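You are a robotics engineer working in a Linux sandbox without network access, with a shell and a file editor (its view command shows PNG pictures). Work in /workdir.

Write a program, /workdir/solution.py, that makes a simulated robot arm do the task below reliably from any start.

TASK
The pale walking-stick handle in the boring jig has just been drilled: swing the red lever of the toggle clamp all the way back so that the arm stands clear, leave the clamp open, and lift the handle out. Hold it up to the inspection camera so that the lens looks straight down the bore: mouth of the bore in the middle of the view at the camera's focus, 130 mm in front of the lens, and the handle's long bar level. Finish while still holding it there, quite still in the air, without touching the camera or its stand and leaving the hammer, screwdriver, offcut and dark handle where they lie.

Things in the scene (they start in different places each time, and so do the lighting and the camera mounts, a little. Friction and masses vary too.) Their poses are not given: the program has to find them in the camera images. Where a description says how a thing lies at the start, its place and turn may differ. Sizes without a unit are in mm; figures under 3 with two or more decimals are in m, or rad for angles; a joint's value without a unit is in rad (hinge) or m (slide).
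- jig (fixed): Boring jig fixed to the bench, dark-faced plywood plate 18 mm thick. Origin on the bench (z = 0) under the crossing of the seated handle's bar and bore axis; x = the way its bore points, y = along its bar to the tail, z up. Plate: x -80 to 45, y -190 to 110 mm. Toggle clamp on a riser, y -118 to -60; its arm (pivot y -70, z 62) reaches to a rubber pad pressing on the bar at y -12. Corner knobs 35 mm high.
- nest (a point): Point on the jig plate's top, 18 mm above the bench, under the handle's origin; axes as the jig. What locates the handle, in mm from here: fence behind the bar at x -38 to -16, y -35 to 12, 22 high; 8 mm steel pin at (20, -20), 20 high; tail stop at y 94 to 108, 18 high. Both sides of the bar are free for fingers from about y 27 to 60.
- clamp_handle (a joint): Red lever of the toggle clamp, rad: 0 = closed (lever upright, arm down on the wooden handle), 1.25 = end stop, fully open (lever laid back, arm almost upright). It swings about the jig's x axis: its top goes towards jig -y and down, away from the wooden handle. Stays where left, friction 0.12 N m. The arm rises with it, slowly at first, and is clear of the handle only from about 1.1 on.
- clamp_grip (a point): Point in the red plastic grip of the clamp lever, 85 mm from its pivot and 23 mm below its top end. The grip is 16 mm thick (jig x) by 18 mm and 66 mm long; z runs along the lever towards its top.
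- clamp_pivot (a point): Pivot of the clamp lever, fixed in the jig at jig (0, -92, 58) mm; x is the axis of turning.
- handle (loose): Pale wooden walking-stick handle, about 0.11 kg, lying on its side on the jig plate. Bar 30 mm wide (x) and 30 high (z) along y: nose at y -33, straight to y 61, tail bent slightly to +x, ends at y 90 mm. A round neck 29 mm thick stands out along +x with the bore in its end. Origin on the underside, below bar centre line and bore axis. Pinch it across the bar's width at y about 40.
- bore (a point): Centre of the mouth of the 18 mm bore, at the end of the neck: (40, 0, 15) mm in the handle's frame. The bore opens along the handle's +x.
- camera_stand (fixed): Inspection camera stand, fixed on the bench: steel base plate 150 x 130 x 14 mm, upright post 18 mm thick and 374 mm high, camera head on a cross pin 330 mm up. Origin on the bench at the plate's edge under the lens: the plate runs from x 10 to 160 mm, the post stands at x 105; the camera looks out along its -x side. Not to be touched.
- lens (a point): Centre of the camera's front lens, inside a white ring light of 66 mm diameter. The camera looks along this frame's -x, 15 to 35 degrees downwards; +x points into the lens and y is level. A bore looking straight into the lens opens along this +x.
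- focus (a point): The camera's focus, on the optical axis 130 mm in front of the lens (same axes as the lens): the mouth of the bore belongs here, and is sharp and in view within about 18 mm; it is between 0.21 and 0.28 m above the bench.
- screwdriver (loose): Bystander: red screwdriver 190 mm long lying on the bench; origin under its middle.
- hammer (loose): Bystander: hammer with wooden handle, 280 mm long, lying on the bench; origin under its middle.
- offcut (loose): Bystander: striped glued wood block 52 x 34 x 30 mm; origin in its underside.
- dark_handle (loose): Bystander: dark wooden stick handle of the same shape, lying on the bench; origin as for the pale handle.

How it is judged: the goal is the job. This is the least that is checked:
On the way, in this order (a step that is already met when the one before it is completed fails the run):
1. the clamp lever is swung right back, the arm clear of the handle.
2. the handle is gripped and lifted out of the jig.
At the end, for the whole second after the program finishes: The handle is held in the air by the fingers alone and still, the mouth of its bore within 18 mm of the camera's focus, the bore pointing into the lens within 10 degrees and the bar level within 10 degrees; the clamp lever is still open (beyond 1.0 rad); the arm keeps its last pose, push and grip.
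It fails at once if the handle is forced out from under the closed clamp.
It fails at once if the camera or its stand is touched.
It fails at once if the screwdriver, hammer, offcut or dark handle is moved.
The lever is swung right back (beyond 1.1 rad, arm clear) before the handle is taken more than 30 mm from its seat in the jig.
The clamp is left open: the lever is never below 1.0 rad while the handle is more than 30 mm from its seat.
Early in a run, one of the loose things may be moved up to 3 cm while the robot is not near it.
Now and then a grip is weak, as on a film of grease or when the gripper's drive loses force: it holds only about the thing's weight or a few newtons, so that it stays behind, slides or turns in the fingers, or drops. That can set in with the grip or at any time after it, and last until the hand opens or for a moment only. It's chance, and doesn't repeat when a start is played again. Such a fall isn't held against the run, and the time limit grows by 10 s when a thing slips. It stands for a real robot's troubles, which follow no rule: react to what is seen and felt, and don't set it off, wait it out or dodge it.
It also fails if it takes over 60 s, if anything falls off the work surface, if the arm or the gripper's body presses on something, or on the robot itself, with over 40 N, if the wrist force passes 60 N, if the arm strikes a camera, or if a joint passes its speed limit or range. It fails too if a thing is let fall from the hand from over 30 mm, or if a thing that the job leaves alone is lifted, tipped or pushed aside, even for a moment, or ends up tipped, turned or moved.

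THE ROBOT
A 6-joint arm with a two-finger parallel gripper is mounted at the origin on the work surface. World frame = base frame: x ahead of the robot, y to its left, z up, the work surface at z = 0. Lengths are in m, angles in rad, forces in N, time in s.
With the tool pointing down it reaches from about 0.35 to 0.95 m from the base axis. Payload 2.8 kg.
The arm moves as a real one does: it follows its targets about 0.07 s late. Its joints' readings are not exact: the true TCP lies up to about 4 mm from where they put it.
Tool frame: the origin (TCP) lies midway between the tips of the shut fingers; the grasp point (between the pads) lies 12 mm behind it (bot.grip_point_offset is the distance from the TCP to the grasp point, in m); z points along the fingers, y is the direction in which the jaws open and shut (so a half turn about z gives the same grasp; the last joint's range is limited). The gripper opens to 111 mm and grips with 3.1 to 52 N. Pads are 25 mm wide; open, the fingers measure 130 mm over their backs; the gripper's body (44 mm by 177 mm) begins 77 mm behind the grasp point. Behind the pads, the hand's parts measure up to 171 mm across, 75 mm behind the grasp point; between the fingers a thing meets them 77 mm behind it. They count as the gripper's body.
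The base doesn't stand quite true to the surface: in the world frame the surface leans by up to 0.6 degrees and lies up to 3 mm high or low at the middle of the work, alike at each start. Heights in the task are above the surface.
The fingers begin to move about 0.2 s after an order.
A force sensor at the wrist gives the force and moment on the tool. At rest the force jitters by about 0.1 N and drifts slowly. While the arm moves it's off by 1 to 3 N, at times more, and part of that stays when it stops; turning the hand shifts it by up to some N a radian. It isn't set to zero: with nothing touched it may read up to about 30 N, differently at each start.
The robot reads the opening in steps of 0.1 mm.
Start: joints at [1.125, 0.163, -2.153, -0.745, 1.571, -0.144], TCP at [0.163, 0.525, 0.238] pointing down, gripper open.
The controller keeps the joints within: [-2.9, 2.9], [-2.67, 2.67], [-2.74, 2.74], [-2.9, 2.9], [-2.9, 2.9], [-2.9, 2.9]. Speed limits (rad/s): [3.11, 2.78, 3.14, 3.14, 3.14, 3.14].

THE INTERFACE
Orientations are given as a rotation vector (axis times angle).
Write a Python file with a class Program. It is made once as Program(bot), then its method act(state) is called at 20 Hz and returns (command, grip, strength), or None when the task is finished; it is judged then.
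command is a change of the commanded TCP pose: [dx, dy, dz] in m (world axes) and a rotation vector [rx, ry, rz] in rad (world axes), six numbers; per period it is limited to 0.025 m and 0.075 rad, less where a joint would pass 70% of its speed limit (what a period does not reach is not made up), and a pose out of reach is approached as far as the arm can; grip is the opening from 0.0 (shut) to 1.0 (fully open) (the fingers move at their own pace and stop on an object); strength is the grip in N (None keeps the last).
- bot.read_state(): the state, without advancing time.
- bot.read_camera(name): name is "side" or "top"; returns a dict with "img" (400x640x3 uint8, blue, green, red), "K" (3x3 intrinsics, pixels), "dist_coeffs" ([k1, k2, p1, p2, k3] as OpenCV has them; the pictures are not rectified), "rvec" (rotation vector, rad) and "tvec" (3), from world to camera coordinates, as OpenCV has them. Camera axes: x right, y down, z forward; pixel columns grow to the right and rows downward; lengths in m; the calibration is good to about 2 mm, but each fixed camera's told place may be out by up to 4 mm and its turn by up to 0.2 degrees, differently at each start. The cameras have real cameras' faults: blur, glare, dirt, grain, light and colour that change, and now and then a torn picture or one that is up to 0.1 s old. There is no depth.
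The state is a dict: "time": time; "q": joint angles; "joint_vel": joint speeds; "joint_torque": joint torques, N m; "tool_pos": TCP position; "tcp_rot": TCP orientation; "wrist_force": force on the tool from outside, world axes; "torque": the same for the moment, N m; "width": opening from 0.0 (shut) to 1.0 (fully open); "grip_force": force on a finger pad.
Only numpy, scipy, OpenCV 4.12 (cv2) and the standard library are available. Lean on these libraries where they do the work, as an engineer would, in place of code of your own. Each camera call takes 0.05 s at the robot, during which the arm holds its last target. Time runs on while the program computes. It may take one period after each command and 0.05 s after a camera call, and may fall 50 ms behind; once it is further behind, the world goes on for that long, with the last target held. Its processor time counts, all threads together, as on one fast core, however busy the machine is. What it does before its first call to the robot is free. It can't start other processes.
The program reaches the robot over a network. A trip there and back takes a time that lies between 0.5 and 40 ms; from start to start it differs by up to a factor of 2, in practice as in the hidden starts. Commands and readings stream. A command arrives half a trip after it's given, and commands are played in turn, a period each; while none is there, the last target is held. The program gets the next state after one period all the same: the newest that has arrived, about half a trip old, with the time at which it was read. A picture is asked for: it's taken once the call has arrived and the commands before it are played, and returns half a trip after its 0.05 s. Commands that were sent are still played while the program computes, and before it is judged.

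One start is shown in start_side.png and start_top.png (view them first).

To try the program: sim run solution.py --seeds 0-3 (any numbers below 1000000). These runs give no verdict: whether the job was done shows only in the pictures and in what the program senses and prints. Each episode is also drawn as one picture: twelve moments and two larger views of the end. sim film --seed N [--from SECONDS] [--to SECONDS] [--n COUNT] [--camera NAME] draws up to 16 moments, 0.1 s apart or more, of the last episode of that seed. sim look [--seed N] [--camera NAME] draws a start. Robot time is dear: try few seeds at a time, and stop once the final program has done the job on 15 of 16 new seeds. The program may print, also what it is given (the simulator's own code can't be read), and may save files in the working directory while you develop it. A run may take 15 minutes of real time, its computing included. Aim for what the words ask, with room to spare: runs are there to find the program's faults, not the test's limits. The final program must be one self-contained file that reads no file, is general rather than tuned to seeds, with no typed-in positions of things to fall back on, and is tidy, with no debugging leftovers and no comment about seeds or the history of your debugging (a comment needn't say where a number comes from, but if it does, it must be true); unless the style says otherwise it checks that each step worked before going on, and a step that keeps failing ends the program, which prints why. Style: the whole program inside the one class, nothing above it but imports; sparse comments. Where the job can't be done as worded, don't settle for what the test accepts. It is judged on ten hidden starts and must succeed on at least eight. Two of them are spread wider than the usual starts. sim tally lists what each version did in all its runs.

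View /workdir/start_side.png

View /workdir/start_top.png

```bash
cd /workdir; ls -la; sim --help; sim run --help; sim look --help; sim film --help; nproc; python3 -c "import sys,scipy,numpy,cv2;print(sys.version,scipy.__version__,numpy.__version__,cv2.__version__)"; pip list 2>/dev/null
```

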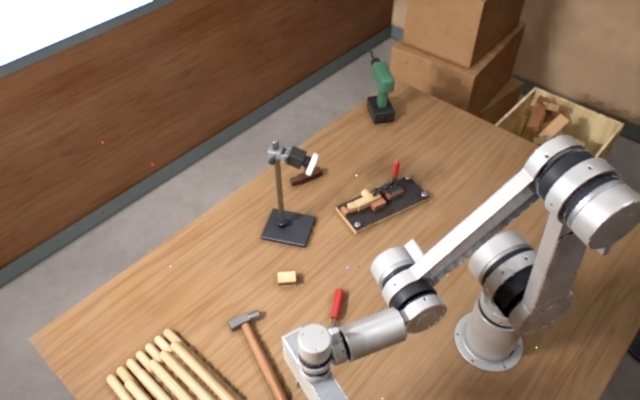

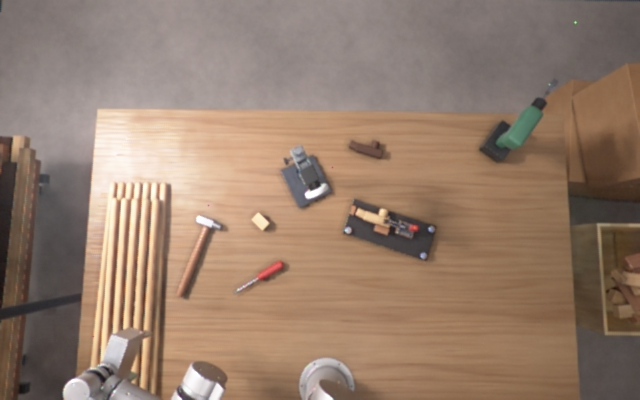

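```text
total 568
drwxr-xr-x  3 agent agent   4096 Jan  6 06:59 .
drwxr-xr-x 23 root  root    4096 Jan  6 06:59 ..
drwxr-xr-x  2 agent agent   4096 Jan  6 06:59 pics
-rw-r--r--  1 agent agent 308743 Jan  1  1970 start_side.png
-rw-r--r--  1 agent agent 257808 Jan  1  1970 start_top.png
usage: sim [-h] {run,look,film,tally} ...

positional arguments:
  {run,look,film,tally}

options:
  -h, --help            show this help message and exit
usage: sim run [-h] [--seeds SEEDS] [--film] program

positional arguments:
  program

options:
  -h, --help     show this help message and exit
  --seeds SEEDS
  --film
usage: sim look [-h] [--seed SEED] [--camera CAMERA]

options:
  -h, --help       show this help message and exit
  --seed SEED
  --camera CAMERA
usage: sim film [-h] [--seed SEED] [--from START] [--to STOP] [--n N]
                [--camera CAMERA]

options:
  -h, --help       show this help message and exit
  --seed SEED
  --from START
  --to STOP
  --n N
  --camera CAMERA
4
3.13.15 (main, Aug  5 2026, 12:25:43) [GCC 15.3.0] 1.16.1 2.3.5 4.12.0
```

```bash
cd /workdir; ls pics; sim look --seed 1; sim look --seed 2 --camera top; sim tally; ls pics; python3 -c "
import cv2,numpy as np
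a=cv2.imread('start_top.png');b=cv2.imread('start_side.png');print(a.shape)
cv2.imwrite('z.png',np.vstack([cv2.resize(a[130:280,260:460],None,fx=6,fy=6,interpolation=cv2.INTER_CUBIC),cv2.resize(b[125:255,245:445],None,fx=6,fy=6,interpolation=cv2.INTER_CUBIC)]))"
```

View /workdir/z.png

```text
picture: /workdir/pics/look_1.png
picture: /workdir/pics/look_2.png
no runs yet
look_1.png
look_2.png
(400, 640, 3)
```

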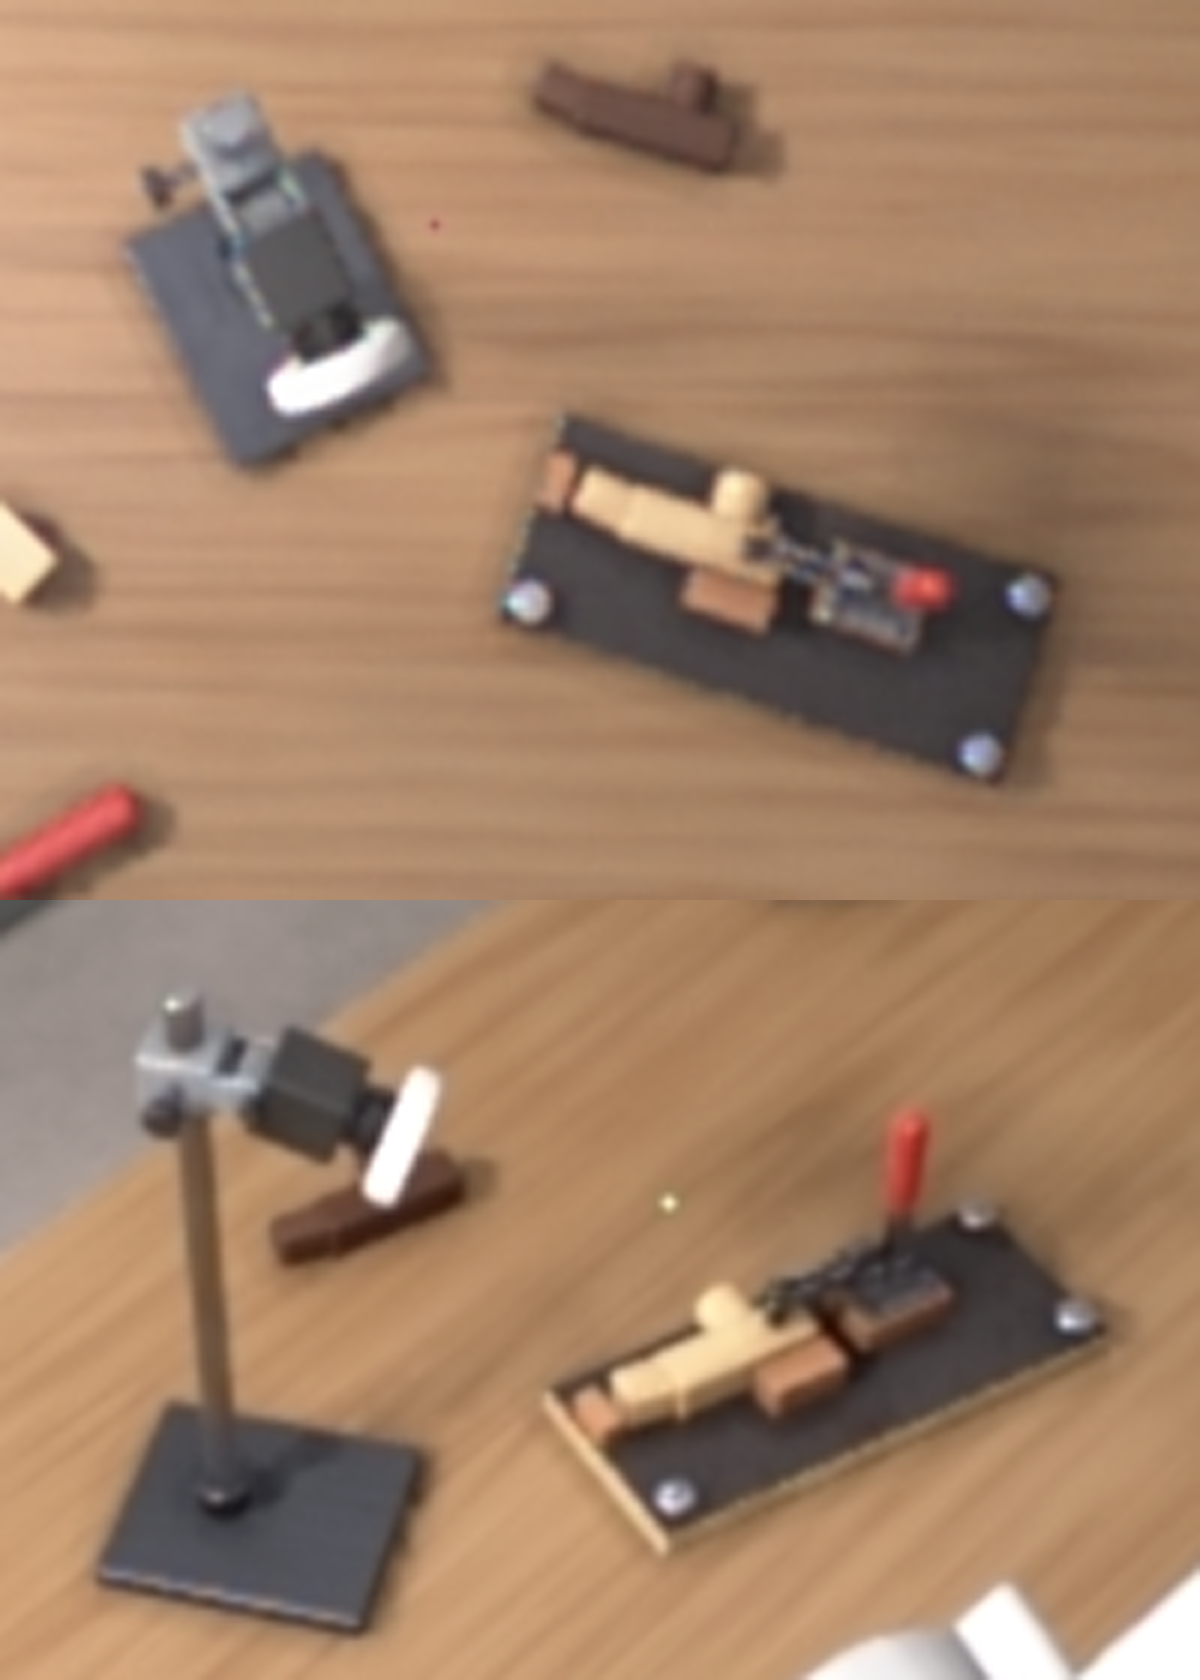

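View /workdir/pics/look_1.png

View /workdir/pics/look_2.png

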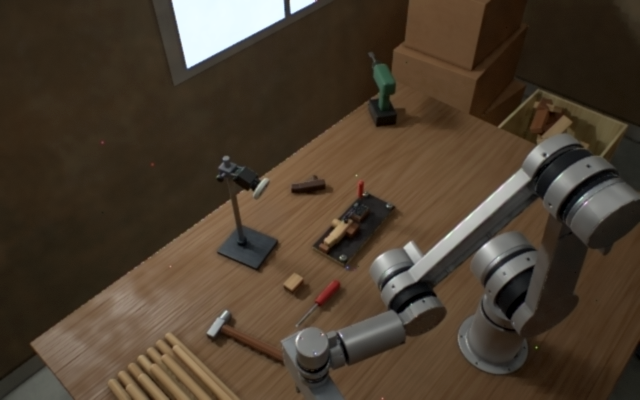

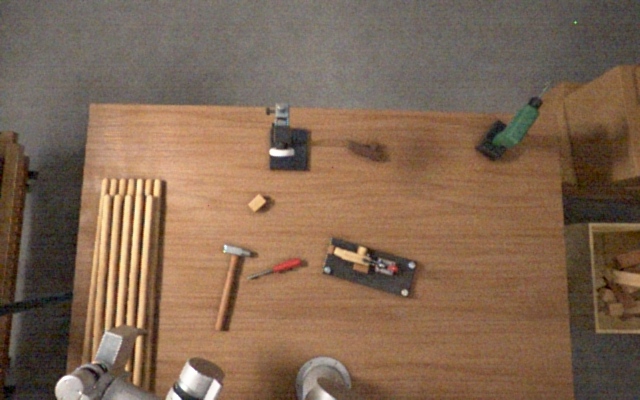

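```bash
cd /workdir; mkdir -p data; cat > grab.py <<'E'
import numpy as np, pickle, time, os, hashlib
class Program:
    def __init__(s,bot):
        s.bot=bot
    def act(s,st):
        d={'state':st,'top':[],'side':[]}
        for i in range(5):
            for n in('top','side'): d[n].append(s.bot.read_camera(n))
        h=hashlib.md5(np.asarray(d['top'][0]['tvec']).tobytes()).hexdigest()[:6]
        pickle.dump(d,open(f'/workdir/data/{h}.pkl','wb'))
        print('saved',h, s.bot.read_state()['time'], s.bot.grip_point_offset)
        print(st)
        for n in('top','side'): print({k:v for k,v in d[n][0].items() if k!='img'})
        return None
E
time sim run grab.py --seeds 0-1; ls data pics
```

```text
seed 0: ran (2.03 s)
  peaks (forces smoothed over 0.04 s; joint_speed as a share of its limit): {'wrist_N': 0.02, 'joint_speed': 0.0}
  printed:
    saved bc8b86 0.725 0.0115
    {'time': 0.0, 'q': array([ 1.1245982 ,  0.16308423, -2.15382014, -0.74449175,  1.57080078,
           -0.14440932]), 'joint_vel': array([ 0.00161433, -0.00072201, -0.00335239, -0.00089958, -0.00301452,
           -0.0001608 ]), 'joint_torque': array([-1.68874321e-02, -3.04842278e+01,  2.22467623e+01, -4.42059242e+00,
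           -1.29526704e-02,  2.29611197e-02]), 'tool_pos': array([0.16328814, 0.52473199, 0.23783869]), 'tcp_rot': array([ 2.52952156e+00,  1.86181765e+00, -2.24277254e-03]), 'wrist_force': array([  5.60446994,  10.70573331, -17.92788881]), 'torque': array([ 0.27197527, -0.33821663, -0.1160632 ]), 'grip_force': 0.0, 'width': 1.0003604902667629}
    {'K': array([[390.11,   0.  , 318.37],
           [  0.  , 389.63, 201.48],
           [  0.  ,   0.  ,   1.  ]]), 'dist_coeffs': array([-5.351e-02,  6.217e-02,  3.000e-05,  8.800e-04, -2.040e-02]), 'rvec': array([ 2.15355494, -2.16658665,  0.12518603]), 'tvec': array([0.03084676, 0.61167596, 1.2621824 ])}
    {'K': array([[534.63,   0.  , 319.5 ],
           [  0.  , 534.63, 199.5 ],
           [  0.  ,   0.  ,   1.  ]]), 'dist_coeffs': array([0., 0., 0., 0., 0.]), 'rvec': array([ 1.00954092, -2.48974549,  1.00970916]), 'tvec': array([0.44539577, 0.4168128 , 1.43953988])}
seed 1: ran (2.2 s)
  peaks (forces smoothed over 0.04 s; joint_speed as a share of its limit): {'wrist_N': 0.02, 'joint_speed': 0.0}
  printed:
    saved 6df7c8 0.8833 0.0115
    {'time': 0.0, 'q': array([ 1.1246025 ,  0.16308817, -2.15382614, -0.74449603,  1.57080199,
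           -0.14439795]), 'joint_vel': array([-0.00072255,  0.00092533, -0.00285398,  0.00036622,  0.00348829,
            0.00278781]), 'joint_torque': array([-4.44780877e-03, -3.05594501e+01,  2.22751538e+01, -4.41207341e+00,
            5.04368815e-02,  5.34347947e-02]), 'tool_pos': array([0.16328474, 0.52473096, 0.23783462]), 'tcp_rot': array([ 2.52952686e+00,  1.86180775e+00, -2.25149961e-03]), 'wrist_force': array([  1.57601081, -10.25318636,  -4.62421934]), 'torque': array([-0.10870988,  0.0400543 , -0.11321945]), 'grip_force': 0.0, 'width': 1.0003604902667629}
    {'K': array([[390.11,   0.  , 318.37],
           [  0.  , 389.63, 201.48],
           [  0.  ,   0.  ,   1.  ]]), 'dist_coeffs': array([-5.351e-02,  6.217e-02,  3.000e-05,  8.800e-04, -2.040e-02]), 'rvec': array([ 2.13238848, -2.17713093,  0.13143483]), 'tvec': array([0.05060089, 0.60827493, 1.28232781])}
    {'K': array([[534.63,   0.  , 319.5 ],
           [  0.  , 534.63, 199.5 ],
           [  0.  ,   0.  ,   1.  ]]), 'dist_coeffs': array([0., 0., 0., 0., 0.]), 'rvec': array([ 0.95492061, -2.50526516,  0.99321821]), 'tvec': array([0.46872304, 0.39310563, 1.46139305])}
2 run
data:
6df7c8.pkl
bc8b86.pkl

pics:
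look_1.png
look_2.png

real	0m4.001s
user	0m0.025s
sys	0m0.004s
```

```bash
cd /workdir; sed -i '/print(st)/d;/print({k/d' grab.py; sim run grab.py --seeds 2-23 > g.log; echo "bc8b86 6df7c8 $(grep saved g.log | awk '{print $2}' | tr '\n' ' ')" > order.txt; cat order.txt; cat > load.py <<'E'
import pickle,numpy as np,cv2
H=open('/workdir/order.txt').read().split()
def load(i): return pickle.load(open(f'/workdir/data/{H[i]}.pkl','rb'))
def med(d,n): return np.median([f['img'] for f in d[n]],0).astype(np.uint8)
E
python3 -c "
from load import *
for n,(y0,y1,x0,x1) in(('top',(80,330,170,490)),('side',(80,330,170,490))):
    t=[med(load(i),n)[y0:y1,x0:x1] for i in range(24)]
    cv2.imwrite(f'm_{n}.png',np.vstack([np.hstack(t[i*6:i*6+6]) for i in range(4)]))
d=load(0)
for n in('top','side'):
    R=cv2.Rodrigues(d[n][0]['rvec'])[0];print(-R.T@d[n][0]['tvec'])
"
```

View /workdir/m_top.png

View /workdir/m_side.png

```text
bc8b86 6df7c8 b6d585 5795ec f9b88b 6d36f8 b11919 4d0149 69e5d0 5bb93d 9e3ca0 183df6 889f47 5f5228 c2ad07 d6a552 d672e0 9fac66 d8dd49 364da0 2b426d 1c7e97 b19fbb 76c7b7 
[0.45972203 0.02544309 1.32522139]
[-0.15334401  0.82132892  1.32147258]
```

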